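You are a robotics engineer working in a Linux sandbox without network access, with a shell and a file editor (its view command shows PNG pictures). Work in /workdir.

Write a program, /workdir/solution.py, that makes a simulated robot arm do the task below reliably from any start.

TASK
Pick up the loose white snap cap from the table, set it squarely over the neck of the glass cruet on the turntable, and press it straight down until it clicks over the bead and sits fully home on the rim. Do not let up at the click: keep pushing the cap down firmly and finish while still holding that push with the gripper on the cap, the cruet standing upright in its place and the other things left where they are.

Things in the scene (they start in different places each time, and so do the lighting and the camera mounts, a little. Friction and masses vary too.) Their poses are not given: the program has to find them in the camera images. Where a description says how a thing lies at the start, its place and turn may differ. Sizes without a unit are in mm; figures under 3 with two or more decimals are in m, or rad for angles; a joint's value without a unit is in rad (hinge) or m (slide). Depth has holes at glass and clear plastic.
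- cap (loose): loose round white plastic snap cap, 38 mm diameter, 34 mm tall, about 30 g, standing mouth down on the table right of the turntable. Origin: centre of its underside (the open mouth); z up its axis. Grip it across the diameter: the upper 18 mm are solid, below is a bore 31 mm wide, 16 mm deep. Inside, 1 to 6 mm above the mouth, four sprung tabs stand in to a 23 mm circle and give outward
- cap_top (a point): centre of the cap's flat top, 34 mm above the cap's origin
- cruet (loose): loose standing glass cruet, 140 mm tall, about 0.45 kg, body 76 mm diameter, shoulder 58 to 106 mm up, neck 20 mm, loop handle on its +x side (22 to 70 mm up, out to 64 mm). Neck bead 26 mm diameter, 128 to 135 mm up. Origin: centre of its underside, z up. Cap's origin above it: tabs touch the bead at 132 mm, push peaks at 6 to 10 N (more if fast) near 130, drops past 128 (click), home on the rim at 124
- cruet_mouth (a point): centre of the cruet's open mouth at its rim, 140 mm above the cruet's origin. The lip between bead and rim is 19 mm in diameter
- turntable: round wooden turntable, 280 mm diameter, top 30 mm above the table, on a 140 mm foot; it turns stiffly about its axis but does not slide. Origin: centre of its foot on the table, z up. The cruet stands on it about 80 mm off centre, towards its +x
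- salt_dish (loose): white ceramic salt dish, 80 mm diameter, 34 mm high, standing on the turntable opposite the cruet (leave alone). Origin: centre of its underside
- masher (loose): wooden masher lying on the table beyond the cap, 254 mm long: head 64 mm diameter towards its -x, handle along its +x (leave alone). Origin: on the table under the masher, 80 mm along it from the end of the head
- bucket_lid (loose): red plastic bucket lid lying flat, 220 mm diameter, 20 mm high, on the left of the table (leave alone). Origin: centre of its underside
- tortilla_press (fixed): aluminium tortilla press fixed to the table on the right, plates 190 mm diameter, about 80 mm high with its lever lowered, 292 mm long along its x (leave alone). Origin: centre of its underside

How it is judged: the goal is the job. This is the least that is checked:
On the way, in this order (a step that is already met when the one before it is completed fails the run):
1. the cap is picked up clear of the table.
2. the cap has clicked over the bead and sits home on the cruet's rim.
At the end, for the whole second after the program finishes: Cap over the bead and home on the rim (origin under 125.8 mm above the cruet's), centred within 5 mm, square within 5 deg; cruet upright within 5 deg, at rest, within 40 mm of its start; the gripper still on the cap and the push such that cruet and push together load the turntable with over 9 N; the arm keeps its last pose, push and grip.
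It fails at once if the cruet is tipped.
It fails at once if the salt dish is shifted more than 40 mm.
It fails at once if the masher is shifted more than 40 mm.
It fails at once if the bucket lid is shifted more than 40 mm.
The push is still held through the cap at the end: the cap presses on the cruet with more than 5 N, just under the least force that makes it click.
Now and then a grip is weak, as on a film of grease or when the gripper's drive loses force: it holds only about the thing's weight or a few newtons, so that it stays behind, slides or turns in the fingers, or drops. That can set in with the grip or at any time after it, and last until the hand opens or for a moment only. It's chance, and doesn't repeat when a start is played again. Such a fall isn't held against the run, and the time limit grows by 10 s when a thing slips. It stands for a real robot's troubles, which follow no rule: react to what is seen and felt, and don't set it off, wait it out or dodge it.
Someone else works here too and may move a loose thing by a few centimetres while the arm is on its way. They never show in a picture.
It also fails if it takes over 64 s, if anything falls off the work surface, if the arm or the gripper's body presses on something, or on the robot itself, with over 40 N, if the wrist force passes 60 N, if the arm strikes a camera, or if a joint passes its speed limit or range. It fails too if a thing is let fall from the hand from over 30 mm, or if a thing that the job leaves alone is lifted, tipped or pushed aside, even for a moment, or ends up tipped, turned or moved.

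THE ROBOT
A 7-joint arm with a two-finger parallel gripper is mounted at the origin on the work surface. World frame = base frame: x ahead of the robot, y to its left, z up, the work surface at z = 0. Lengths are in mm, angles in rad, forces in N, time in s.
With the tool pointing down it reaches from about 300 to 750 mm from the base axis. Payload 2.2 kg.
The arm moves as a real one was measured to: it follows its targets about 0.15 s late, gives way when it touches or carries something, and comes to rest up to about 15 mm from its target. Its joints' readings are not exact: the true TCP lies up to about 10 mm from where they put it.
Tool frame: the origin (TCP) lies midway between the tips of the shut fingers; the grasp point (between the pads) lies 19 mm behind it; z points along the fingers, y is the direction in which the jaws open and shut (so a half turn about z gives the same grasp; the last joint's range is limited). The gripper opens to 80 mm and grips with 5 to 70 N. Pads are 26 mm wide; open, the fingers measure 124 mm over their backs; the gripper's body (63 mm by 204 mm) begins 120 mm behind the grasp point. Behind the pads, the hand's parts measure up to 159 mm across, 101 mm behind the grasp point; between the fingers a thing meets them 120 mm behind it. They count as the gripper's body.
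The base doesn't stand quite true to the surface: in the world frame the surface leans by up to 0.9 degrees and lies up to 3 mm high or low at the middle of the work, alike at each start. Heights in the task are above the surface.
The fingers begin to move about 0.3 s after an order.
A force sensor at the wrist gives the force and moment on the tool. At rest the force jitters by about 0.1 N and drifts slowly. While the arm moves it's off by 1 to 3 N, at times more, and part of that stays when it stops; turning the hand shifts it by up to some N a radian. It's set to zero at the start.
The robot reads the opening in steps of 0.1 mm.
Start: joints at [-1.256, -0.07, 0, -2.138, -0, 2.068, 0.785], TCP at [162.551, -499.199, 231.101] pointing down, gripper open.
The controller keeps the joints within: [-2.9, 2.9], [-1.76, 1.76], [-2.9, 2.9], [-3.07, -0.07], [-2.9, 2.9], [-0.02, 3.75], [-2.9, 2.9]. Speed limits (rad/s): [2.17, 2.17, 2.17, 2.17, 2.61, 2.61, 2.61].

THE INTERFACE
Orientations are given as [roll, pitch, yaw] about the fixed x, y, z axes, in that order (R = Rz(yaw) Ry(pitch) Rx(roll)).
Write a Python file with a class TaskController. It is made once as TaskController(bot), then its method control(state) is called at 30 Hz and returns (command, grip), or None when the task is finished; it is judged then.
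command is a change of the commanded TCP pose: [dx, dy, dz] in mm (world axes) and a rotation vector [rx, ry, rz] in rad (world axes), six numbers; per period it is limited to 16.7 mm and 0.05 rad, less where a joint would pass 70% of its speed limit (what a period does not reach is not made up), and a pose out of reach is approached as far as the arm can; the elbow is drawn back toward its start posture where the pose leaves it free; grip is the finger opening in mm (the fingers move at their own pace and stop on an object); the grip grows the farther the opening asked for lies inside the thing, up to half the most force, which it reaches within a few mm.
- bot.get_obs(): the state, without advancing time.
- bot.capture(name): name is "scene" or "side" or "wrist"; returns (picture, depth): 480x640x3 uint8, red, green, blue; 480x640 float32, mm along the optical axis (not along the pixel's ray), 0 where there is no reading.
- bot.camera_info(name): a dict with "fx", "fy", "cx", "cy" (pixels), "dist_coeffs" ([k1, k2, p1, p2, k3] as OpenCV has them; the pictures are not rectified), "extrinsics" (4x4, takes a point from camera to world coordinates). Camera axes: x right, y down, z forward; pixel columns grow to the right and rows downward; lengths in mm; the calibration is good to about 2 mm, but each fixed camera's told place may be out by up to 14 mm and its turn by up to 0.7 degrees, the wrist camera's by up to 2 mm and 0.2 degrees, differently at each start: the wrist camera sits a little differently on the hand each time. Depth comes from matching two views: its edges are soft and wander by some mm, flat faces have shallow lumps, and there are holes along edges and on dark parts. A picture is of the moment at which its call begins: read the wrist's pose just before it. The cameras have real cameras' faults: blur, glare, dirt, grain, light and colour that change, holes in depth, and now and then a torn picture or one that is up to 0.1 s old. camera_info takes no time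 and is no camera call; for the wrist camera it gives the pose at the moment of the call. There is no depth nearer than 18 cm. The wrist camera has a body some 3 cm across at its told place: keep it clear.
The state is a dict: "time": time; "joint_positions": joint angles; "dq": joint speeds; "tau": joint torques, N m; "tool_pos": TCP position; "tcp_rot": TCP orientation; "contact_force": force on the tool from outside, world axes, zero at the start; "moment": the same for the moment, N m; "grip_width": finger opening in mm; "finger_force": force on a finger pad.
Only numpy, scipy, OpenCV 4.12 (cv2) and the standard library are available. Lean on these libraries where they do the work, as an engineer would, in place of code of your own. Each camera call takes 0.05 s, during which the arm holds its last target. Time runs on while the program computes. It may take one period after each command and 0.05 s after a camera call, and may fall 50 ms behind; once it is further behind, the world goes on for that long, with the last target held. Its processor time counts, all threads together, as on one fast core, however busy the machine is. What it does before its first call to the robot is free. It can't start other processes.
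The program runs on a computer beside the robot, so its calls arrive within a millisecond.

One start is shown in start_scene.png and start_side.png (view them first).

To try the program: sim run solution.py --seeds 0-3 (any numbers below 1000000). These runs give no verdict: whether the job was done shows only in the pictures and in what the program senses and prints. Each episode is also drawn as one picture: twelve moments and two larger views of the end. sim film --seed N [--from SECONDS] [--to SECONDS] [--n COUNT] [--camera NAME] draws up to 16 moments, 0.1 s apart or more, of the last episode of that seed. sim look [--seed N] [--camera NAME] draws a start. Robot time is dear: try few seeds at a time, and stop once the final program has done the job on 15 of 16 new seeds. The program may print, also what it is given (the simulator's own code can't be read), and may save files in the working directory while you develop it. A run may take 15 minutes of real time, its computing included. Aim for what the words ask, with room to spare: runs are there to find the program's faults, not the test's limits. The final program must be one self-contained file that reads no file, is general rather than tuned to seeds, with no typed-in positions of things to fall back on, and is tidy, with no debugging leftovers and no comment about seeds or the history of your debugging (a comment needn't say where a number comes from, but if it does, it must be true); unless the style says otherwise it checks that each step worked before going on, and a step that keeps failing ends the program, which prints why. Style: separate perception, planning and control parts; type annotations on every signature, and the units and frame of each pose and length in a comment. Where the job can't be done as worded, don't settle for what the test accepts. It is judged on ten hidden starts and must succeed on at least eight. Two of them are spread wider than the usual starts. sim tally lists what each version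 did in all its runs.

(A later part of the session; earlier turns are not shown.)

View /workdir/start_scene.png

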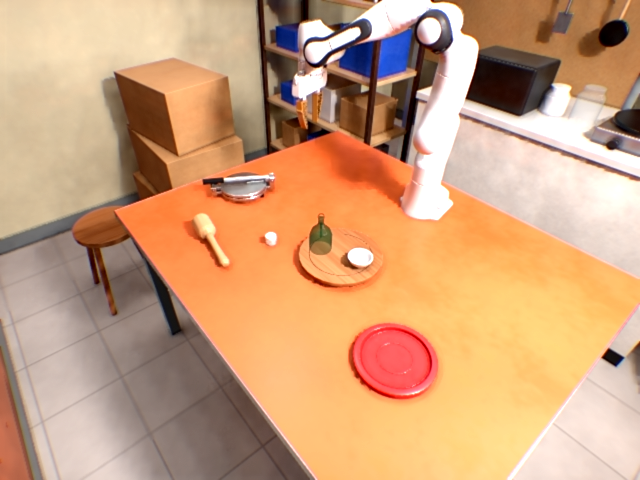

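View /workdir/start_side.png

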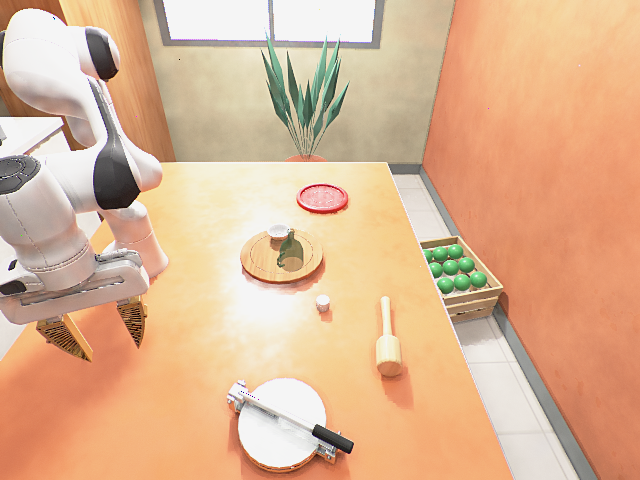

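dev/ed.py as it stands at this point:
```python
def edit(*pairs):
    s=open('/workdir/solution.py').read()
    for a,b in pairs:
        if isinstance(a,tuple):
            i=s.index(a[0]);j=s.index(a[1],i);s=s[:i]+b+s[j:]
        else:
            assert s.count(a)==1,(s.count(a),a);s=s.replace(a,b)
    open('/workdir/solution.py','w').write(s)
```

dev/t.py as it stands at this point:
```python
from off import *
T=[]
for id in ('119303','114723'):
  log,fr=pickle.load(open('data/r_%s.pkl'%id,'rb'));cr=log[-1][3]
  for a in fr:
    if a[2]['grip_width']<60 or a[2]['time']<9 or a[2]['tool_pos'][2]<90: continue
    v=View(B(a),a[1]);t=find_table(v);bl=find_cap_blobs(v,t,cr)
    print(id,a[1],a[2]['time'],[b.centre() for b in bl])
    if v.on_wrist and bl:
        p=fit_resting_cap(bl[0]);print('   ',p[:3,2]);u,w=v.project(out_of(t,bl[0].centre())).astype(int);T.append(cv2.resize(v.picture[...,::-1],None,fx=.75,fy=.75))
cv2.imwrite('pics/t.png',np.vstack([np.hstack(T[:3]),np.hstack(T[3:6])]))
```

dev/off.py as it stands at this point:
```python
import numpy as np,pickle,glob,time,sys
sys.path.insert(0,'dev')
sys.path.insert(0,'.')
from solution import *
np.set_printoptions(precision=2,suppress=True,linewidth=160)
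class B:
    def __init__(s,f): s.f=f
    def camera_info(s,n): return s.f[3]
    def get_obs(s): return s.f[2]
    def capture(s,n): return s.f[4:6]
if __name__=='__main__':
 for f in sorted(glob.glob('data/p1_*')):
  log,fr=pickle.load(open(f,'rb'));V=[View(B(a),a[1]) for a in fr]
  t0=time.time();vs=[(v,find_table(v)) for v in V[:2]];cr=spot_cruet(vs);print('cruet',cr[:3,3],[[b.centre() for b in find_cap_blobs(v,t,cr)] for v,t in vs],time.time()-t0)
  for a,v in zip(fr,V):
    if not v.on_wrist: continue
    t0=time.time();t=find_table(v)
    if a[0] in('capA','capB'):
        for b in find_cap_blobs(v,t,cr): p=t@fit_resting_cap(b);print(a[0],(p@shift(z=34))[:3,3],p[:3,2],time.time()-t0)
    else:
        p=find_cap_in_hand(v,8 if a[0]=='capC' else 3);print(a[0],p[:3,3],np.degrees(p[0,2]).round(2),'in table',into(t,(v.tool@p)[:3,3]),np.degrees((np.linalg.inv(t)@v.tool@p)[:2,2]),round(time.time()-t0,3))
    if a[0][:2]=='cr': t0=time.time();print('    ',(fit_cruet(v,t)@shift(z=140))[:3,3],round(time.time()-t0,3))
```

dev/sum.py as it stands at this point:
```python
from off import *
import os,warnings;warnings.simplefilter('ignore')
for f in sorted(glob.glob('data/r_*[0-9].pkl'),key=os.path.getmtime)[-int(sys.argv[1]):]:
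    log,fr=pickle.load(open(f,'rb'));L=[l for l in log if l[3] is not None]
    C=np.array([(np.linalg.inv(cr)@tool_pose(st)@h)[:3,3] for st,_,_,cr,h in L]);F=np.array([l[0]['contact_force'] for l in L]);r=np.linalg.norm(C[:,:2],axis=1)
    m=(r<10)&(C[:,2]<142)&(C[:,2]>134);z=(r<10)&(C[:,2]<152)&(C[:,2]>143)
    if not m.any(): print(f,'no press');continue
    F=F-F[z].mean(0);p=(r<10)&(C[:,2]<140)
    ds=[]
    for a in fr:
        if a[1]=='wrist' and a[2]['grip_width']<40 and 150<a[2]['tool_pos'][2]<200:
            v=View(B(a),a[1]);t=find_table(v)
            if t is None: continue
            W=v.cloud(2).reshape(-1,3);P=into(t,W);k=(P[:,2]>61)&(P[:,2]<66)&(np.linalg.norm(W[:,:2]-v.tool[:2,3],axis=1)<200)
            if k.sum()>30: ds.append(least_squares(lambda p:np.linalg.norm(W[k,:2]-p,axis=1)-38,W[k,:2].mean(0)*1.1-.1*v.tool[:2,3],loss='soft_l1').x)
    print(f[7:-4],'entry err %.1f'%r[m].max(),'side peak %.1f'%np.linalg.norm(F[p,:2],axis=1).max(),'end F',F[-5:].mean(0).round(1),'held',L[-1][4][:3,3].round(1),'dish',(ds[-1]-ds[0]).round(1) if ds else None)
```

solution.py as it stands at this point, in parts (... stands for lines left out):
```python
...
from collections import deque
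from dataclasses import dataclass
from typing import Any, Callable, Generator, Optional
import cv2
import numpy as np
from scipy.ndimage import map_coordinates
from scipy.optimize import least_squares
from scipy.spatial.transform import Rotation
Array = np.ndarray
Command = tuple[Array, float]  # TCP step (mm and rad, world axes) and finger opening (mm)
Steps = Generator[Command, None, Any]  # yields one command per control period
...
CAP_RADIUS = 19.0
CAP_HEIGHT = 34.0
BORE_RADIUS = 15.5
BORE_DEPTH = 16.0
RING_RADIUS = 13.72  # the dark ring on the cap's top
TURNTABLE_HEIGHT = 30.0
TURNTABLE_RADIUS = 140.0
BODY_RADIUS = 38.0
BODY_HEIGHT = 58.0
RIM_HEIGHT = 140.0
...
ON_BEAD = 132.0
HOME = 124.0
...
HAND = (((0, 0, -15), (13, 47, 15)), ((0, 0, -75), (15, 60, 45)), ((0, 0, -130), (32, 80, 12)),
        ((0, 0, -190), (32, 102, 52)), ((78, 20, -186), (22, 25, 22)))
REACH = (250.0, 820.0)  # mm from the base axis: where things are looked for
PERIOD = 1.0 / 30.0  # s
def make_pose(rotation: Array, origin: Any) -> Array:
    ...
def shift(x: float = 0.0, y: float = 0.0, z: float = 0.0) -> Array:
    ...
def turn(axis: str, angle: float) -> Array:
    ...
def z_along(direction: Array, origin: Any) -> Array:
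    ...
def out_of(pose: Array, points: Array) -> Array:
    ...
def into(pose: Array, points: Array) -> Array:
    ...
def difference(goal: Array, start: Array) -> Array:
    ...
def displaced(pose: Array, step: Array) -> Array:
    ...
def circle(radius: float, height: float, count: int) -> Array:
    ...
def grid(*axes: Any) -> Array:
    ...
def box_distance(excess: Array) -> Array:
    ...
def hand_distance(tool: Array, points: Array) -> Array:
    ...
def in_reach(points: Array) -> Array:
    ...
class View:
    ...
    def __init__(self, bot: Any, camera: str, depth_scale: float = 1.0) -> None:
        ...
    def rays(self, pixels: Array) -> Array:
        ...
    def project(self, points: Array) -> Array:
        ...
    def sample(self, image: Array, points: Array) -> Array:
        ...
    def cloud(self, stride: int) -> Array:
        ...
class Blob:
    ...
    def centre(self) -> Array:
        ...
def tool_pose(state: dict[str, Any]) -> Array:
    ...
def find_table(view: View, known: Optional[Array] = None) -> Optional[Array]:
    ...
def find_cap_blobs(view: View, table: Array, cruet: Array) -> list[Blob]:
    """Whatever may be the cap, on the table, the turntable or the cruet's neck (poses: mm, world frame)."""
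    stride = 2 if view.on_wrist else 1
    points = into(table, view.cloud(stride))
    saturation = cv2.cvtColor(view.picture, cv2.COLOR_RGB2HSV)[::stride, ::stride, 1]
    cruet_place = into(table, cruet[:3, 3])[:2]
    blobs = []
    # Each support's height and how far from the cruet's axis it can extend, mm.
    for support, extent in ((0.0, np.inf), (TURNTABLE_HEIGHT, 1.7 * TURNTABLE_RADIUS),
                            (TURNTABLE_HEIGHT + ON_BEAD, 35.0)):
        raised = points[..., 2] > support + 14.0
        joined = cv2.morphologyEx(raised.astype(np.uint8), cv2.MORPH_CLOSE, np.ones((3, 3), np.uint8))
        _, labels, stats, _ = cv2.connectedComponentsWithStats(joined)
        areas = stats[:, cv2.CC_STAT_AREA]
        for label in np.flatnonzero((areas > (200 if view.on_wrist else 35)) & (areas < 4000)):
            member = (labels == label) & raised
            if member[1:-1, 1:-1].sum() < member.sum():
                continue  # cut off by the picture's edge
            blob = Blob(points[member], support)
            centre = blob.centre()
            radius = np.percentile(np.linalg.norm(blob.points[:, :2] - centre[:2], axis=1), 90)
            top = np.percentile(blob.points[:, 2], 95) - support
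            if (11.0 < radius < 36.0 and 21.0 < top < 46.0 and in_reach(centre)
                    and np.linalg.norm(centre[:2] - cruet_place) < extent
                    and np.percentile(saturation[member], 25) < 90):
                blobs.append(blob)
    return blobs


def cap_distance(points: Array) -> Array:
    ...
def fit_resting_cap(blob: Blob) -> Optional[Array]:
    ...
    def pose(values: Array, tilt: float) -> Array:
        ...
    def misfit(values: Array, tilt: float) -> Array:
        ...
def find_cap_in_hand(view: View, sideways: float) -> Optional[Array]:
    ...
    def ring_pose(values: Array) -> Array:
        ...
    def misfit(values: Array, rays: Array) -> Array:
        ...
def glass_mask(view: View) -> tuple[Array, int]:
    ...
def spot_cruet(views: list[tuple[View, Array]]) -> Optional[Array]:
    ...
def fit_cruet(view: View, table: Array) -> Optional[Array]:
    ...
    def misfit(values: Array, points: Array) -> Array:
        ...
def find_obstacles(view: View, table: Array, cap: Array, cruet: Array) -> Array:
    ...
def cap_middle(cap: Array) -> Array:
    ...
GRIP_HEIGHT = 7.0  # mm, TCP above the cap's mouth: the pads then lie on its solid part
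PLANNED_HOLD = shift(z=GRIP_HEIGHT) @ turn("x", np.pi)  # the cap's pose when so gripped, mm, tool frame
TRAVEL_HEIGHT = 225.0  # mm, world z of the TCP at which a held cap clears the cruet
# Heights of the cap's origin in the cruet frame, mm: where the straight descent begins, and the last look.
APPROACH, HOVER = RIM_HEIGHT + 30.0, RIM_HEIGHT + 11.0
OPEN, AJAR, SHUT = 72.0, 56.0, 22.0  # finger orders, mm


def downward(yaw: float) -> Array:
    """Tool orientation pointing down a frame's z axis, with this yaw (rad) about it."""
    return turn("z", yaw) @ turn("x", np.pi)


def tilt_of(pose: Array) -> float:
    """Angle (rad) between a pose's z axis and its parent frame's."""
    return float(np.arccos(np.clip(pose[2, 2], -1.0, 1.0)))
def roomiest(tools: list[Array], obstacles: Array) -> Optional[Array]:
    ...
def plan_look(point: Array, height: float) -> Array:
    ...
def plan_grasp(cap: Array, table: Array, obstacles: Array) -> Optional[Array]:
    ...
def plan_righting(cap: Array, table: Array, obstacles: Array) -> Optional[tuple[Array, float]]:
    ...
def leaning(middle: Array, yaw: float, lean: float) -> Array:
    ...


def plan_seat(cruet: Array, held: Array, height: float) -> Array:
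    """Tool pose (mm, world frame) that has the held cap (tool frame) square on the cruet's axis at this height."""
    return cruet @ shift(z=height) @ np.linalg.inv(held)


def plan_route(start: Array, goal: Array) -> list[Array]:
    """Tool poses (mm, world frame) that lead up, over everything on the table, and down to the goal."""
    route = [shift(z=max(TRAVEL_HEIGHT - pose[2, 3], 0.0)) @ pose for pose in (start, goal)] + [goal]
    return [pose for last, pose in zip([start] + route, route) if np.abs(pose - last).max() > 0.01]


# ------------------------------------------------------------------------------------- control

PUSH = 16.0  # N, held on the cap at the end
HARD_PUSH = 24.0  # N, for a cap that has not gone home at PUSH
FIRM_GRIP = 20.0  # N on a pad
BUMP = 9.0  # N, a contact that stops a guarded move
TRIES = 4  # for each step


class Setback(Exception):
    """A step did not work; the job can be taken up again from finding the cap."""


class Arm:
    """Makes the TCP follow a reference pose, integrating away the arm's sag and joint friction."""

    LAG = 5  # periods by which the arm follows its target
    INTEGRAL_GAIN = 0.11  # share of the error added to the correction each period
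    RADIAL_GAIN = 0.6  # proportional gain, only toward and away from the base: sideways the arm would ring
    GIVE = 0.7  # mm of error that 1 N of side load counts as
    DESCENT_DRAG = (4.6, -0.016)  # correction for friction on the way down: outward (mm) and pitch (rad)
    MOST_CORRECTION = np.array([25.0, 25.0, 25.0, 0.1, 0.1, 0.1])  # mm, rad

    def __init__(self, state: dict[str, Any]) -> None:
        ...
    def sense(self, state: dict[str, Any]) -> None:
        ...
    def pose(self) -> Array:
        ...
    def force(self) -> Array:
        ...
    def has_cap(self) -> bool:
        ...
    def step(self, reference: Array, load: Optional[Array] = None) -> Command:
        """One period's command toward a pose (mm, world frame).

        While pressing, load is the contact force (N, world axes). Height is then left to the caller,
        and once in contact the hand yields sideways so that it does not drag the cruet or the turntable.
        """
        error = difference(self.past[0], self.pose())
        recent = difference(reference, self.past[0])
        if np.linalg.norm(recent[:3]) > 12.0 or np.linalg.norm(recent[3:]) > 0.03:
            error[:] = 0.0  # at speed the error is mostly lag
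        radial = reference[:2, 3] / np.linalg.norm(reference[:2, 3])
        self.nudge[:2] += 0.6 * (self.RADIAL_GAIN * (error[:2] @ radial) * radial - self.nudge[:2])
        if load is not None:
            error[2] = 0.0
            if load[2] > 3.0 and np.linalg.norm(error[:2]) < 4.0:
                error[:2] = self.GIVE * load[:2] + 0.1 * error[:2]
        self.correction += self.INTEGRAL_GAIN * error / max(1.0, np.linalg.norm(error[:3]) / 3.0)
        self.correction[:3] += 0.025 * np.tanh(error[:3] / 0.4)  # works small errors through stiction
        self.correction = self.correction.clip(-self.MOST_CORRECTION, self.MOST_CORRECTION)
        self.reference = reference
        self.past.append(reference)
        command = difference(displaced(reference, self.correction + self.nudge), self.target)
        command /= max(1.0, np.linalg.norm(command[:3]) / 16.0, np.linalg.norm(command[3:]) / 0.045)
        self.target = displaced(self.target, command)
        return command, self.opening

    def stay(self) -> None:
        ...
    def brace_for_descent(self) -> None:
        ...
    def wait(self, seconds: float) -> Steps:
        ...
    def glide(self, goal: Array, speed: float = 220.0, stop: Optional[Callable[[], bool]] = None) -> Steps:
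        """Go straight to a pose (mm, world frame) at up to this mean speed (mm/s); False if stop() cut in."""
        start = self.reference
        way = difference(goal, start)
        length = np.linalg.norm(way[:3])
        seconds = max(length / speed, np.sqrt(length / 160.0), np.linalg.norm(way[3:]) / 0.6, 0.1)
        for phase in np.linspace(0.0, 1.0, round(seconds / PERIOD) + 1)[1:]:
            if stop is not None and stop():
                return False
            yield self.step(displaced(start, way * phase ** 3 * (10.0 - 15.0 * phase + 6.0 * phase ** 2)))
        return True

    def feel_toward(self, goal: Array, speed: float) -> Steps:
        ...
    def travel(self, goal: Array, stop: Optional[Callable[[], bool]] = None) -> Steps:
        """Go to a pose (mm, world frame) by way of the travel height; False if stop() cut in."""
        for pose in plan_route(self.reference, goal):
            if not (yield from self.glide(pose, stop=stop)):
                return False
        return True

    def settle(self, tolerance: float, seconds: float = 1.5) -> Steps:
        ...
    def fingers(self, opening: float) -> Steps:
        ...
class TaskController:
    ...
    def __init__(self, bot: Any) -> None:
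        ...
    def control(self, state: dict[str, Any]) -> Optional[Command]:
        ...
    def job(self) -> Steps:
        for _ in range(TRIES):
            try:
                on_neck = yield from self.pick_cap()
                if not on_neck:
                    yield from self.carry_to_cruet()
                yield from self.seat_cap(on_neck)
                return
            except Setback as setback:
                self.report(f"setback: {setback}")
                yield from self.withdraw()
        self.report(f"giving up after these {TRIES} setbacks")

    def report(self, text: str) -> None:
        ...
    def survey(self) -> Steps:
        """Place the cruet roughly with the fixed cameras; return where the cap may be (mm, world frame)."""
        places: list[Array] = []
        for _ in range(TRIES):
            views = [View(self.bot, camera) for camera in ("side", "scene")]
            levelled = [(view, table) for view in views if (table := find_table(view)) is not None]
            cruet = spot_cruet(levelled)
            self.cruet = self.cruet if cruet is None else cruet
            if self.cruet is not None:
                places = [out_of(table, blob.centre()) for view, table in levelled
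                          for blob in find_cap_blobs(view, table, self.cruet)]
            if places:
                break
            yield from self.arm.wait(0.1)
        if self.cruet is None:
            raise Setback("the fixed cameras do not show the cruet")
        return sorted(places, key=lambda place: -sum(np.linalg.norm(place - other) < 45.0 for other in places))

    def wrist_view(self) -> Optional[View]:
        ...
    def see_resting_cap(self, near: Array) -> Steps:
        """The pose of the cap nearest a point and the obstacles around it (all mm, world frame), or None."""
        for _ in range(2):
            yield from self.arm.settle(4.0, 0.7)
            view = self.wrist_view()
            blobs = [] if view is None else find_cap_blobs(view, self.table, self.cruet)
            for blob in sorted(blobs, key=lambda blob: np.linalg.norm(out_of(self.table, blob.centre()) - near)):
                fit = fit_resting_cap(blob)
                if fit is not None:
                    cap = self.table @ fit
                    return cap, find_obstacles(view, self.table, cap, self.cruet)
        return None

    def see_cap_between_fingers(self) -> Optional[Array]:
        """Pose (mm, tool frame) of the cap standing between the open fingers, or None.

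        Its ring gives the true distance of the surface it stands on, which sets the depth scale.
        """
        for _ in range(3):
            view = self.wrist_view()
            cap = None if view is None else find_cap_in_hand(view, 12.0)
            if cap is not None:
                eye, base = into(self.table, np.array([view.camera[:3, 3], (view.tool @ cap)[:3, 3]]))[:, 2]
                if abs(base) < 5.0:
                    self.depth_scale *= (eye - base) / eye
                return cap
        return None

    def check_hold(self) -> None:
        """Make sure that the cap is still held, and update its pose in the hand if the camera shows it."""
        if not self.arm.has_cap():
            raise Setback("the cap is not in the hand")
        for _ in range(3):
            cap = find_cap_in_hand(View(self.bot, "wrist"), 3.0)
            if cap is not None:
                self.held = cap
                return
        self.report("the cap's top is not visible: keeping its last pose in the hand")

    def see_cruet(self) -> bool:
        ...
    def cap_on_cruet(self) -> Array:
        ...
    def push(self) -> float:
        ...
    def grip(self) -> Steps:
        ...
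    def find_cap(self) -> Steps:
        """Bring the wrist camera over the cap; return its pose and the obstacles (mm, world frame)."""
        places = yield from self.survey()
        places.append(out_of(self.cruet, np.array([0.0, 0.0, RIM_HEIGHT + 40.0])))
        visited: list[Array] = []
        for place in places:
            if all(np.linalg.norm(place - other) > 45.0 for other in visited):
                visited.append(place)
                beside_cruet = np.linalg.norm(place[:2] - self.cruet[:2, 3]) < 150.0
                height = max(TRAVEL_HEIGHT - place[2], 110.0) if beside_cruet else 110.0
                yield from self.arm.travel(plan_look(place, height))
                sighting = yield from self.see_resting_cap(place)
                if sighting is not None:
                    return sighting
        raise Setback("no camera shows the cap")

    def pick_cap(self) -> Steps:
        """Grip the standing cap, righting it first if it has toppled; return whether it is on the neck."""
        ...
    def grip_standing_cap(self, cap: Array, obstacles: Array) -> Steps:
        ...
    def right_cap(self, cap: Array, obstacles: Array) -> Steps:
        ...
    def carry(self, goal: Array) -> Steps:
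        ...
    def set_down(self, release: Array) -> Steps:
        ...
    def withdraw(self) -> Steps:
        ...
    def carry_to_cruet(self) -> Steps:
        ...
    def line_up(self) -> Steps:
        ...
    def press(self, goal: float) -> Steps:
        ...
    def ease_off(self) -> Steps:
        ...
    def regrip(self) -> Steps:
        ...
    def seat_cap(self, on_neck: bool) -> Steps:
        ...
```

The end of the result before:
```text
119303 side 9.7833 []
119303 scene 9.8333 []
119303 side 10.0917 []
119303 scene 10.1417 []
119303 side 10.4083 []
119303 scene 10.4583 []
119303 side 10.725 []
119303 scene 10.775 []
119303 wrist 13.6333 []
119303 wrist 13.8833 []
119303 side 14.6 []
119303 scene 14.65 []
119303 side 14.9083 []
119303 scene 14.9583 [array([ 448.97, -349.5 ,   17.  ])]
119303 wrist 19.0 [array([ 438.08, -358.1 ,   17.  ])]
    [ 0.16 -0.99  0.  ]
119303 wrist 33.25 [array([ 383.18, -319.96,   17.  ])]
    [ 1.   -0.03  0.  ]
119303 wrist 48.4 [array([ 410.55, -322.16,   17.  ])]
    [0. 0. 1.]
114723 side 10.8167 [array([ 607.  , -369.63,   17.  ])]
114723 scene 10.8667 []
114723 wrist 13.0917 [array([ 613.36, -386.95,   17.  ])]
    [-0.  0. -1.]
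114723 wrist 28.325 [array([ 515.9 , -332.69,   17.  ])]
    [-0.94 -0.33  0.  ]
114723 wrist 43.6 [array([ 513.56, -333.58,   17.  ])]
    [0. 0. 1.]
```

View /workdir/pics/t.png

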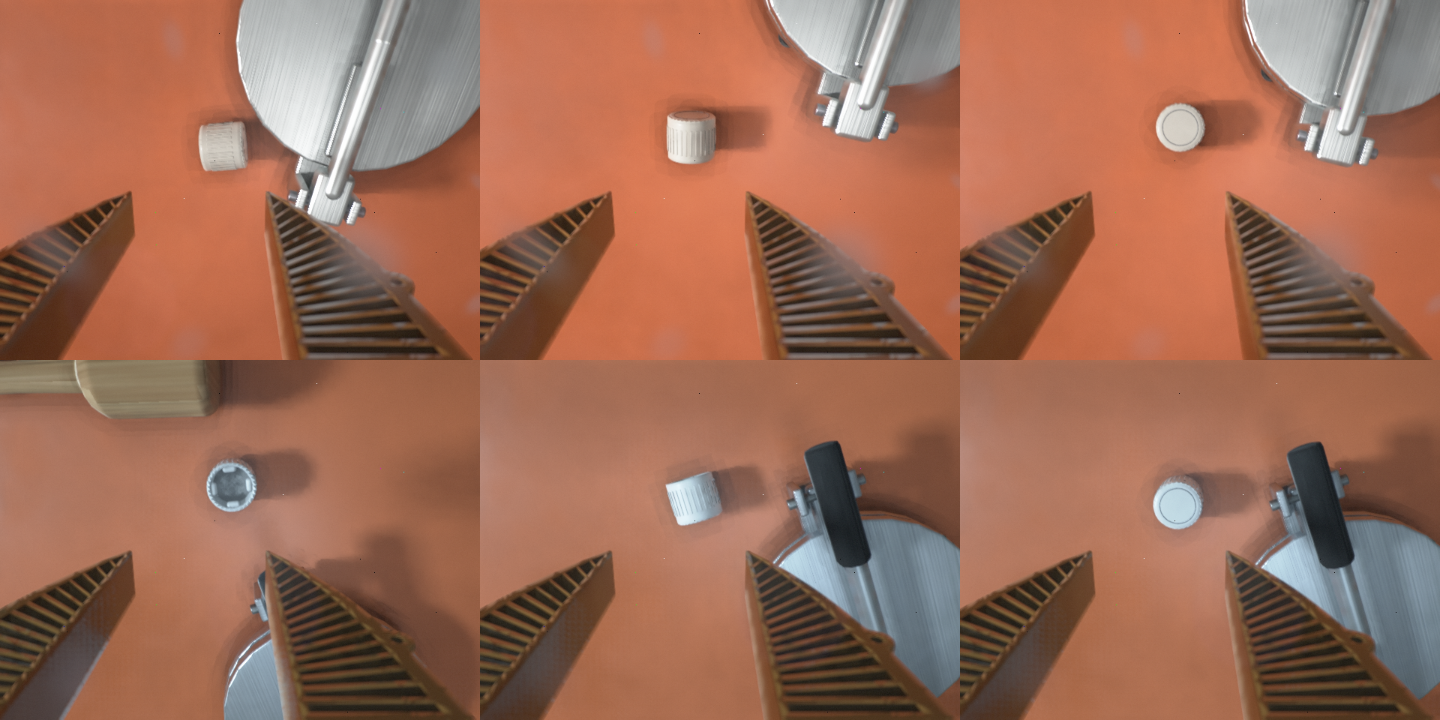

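```bash
cd /workdir; cat > dev/t.py <<'E'
from ed import edit
edit(
("\n\ndef downward",'''# The arm's links as modified Denavit-Hartenberg rows: a (mm), d (mm), alpha (quarter turns).
LINKS = ((0, 333, 0), (0, 0, -1), (0, 316, 1), (82.5, 0, 1), (-82.5, 384, -1), (0, 0, 1), (88, 0, 1))
JOINT_SPEEDS = np.array([2.17, 2.17, 2.17, 2.17, 2.61, 2.61, 2.61])  # limits, rad/s


def downward'''),
(("def plan_route","    return [pose for last"),'''def full_speed_time(joints: Array, tcp: Array, way: Array) -> float:
    """Time (s) a move (mm and rad, world axes) takes at the joints' speed limits, judged at this posture.

    joints are the angles (rad) and tcp the TCP's place (mm, world frame) there.
    """
    link, columns = np.eye(4), []
    for angle, (a, d, alpha) in zip(joints, LINKS):
        link = link @ turn("x", alpha * np.pi / 2.0) @ shift(x=a, z=d) @ turn("z", angle)
        columns.append(np.r_[np.cross(link[:3, 2], tcp - link[:3, 3]), link[:3, 2]])
    return float(np.abs(np.linalg.pinv(np.array(columns).T) @ way / JOINT_SPEEDS).max())


def plan_search(cruet: Array) -> list[Array]:
    """Points above the rim's height to look at, over the cruet and to either side of it (all mm, world frame)."""
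    above = out_of(cruet, np.array([0.0, 0.0, RIM_HEIGHT + 20.0]))
    bearing, radius = np.arctan2(above[1], above[0]), np.mean(REACH)
    return [above] + [np.array([radius * np.cos(bearing + angle), radius * np.sin(bearing + angle), above[2]])
                      for angle in (-0.65, 0.65)]


def plan_route(start: Array, goal: Array) -> list[Array]:
    """Tool poses (mm, world frame) that lead up, over everything on the way, and down to the goal."""
    height = TRAVEL_HEIGHT if np.linalg.norm(goal[:2, 3] - start[:2, 3]) > 25.0 else goal[2, 3] + 20.0
    route = [shift(z=max(min(height, TRAVEL_HEIGHT) - pose[2, 3], 0.0)) @ pose for pose in (start, goal)] + [goal]
'''),
(("        for phase in np.linspace(0.0, 1.0, round(seconds","        return True\n\n    def feel_toward"),'''        phase = 0.0
        while phase < 1.0:
            if stop is not None and stop():
                return False
            slope = 30.0 * (phase * (1.0 - phase)) ** 2
            needed = slope * full_speed_time(self.state["joint_positions"], self.state["tool_pos"], way)
            phase = min(1.0, phase + PERIOD / max(seconds, needed / self.SPEED_SHARE))
            yield self.step(displaced(start, way * phase ** 3 * (10.0 - 15.0 * phase + 6.0 * phase ** 2)))
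'''),
("    MOST_CORRECTION = np.array([25.0, 25.0, 25.0, 0.1, 0.1, 0.1])  # mm, rad\n","    MOST_CORRECTION = np.array([15.0, 15.0, 15.0, 0.04, 0.04, 0.04])  # that sag and friction explain: mm, rad\n    SPEED_SHARE = 0.45  # of the joints' speed limits that a move may use\n"),
("        self.correction = self.correction.clip(-self.MOST_CORRECTION, self.MOST_CORRECTION)\n",
'''        # Any more is motion that was commanded but that the robot's controller dropped.
        excess = self.correction - self.correction.clip(-self.MOST_CORRECTION, self.MOST_CORRECTION)
        self.correction, self.target = self.correction - excess, displaced(self.target, -excess)
'''),
(("        places = yield from self.survey()\n        places.append",'        raise Setback("no camera'),'''        places = yield from self.survey()
        sighting = None if places else (yield from self.see_resting_cap(self.arm.reference[:3, 3]))
        if sighting is not None:
            places = [cap_middle(sighting[0])]
        for place in places[:3] + plan_search(self.cruet):
            for _ in range(3):
                beside_cruet = np.linalg.norm(place[:2] - self.cruet[:2, 3]) < 150.0
                height = max(TRAVEL_HEIGHT - place[2], 110.0) if beside_cruet else 110.0
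                yield from self.arm.travel(plan_look(place, height))
                sighting = yield from self.see_resting_cap(place)
                if sighting is None:
                    break
                if np.linalg.norm(cap_middle(sighting[0]) - place) < 70.0:
                    return sighting
                place = cap_middle(sighting[0])
'''),
('''        for _ in range(TRIES):
            views =''','''        for _ in range(3):
            views ='''),
('''    blobs = []
''','''    # Things that merely overlap in the picture are parted where the depth jumps.
    apart = np.linalg.norm(np.gradient(points[..., :2], axis=0), axis=2) > 9.0
    apart |= np.linalg.norm(np.gradient(points[..., :2], axis=1), axis=2) > 9.0
    blobs = []
'''),
("        raised = points[..., 2] > support + 14.0\n","        raised = (points[..., 2] > support + 14.0) & ~apart\n"),
("        _, labels, stats, _ = cv2","        joined[apart] = 0\n        _, labels, stats, _ = cv2"),
)
E
cp solution.py dev/old.py; python3 dev/t.py; cat > dev/t.py <<'E'
from off import *
import old
for f in sorted(glob.glob('data/r_*[0-9].pkl')+glob.glob('data/p1*')):
  log,fr=pickle.load(open(f,'rb'));V=[View(B(a),a[1]) for a in fr if a[1]!='wrist' and a[2]['grip_width']>60];vs=[(v,find_table(v)) for v in V];cr=spot_cruet(vs[:2])
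  print(f,cr[:2,3].round(),[len(old.find_cap_blobs(v,t,cr)) for v,t in vs],[[b.centre()[:2].round().tolist() for b in find_cap_blobs(v,t,cr)] for v,t in vs])
for l in log[::200]:
  link=np.eye(4)
  for q,(a,d,al) in zip(l[0]['joint_positions'],LINKS): link=link@turn('x',al*np.pi/2)@shift(x=a,z=d)@turn('z',q)
  print(into(link,l[0]['tool_pos']))
E
python3 dev/t.py
```

```text
data/p1_115520.pkl [524.  85.] [1, 1] [[[590.0, -279.0]], [[589.0, -298.0]]]
data/p1_116137.pkl [581.  18.] [1, 1] [[[559.0, -173.0]], [[546.0, -187.0]]]
data/r_114723.pkl [695. 146.] [1, 1, 1, 0] [[[510.0, -318.0]], [[507.0, -304.0]], [[607.0, -370.0]], []]
data/r_115779.pkl [484. 255.] [1, 1, 1, 1] [[[505.0, -266.0]], [[509.0, -259.0]], [[598.0, -410.0]], [[602.0, -395.0]]]
data/r_115821.pkl [446. -12.] [1, 1, 1, 1] [[[450.0, -282.0]], [[456.0, -270.0]], [[604.0, -422.0]], [[614.0, -416.0]]]
data/r_115873.pkl [581.  92.] [1, 1] [[[438.0, -169.0]], [[454.0, -165.0]]]
data/r_116531.pkl [437. 132.] [1, 1] [[[489.0, -203.0]], [[507.0, -196.0]]]
data/r_117046.pkl [460. 136.] [1, 1] [[[503.0, -267.0]], [[532.0, -575.0], [511.0, -253.0]]]
data/r_119303.pkl [536. 160.] [1, 1, 0, 0, 0, 0, 0, 0, 0, 0, 0, 0, 0, 1] [[[373.0, -335.0]], [], [], [[453.0, -344.0]], [], [[448.0, -346.0]], [], [[450.0, -346.0]], [], [[457.0, -343.0]], [], [[452.0, -344.0]], [], [[453.0, -344.0]]]
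[ -0.   -0.  312.3]
[  0.   -0.  312.3]
[ -0.   -0.  312.3]
[ -0.    0.  312.3]
[ -0.   -0.  312.3]
[ -0.   -0.  312.3]
[ -0.   -0.  312.3]
[  0.   -0.  312.3]
[ -0.   -0.  312.3]
```

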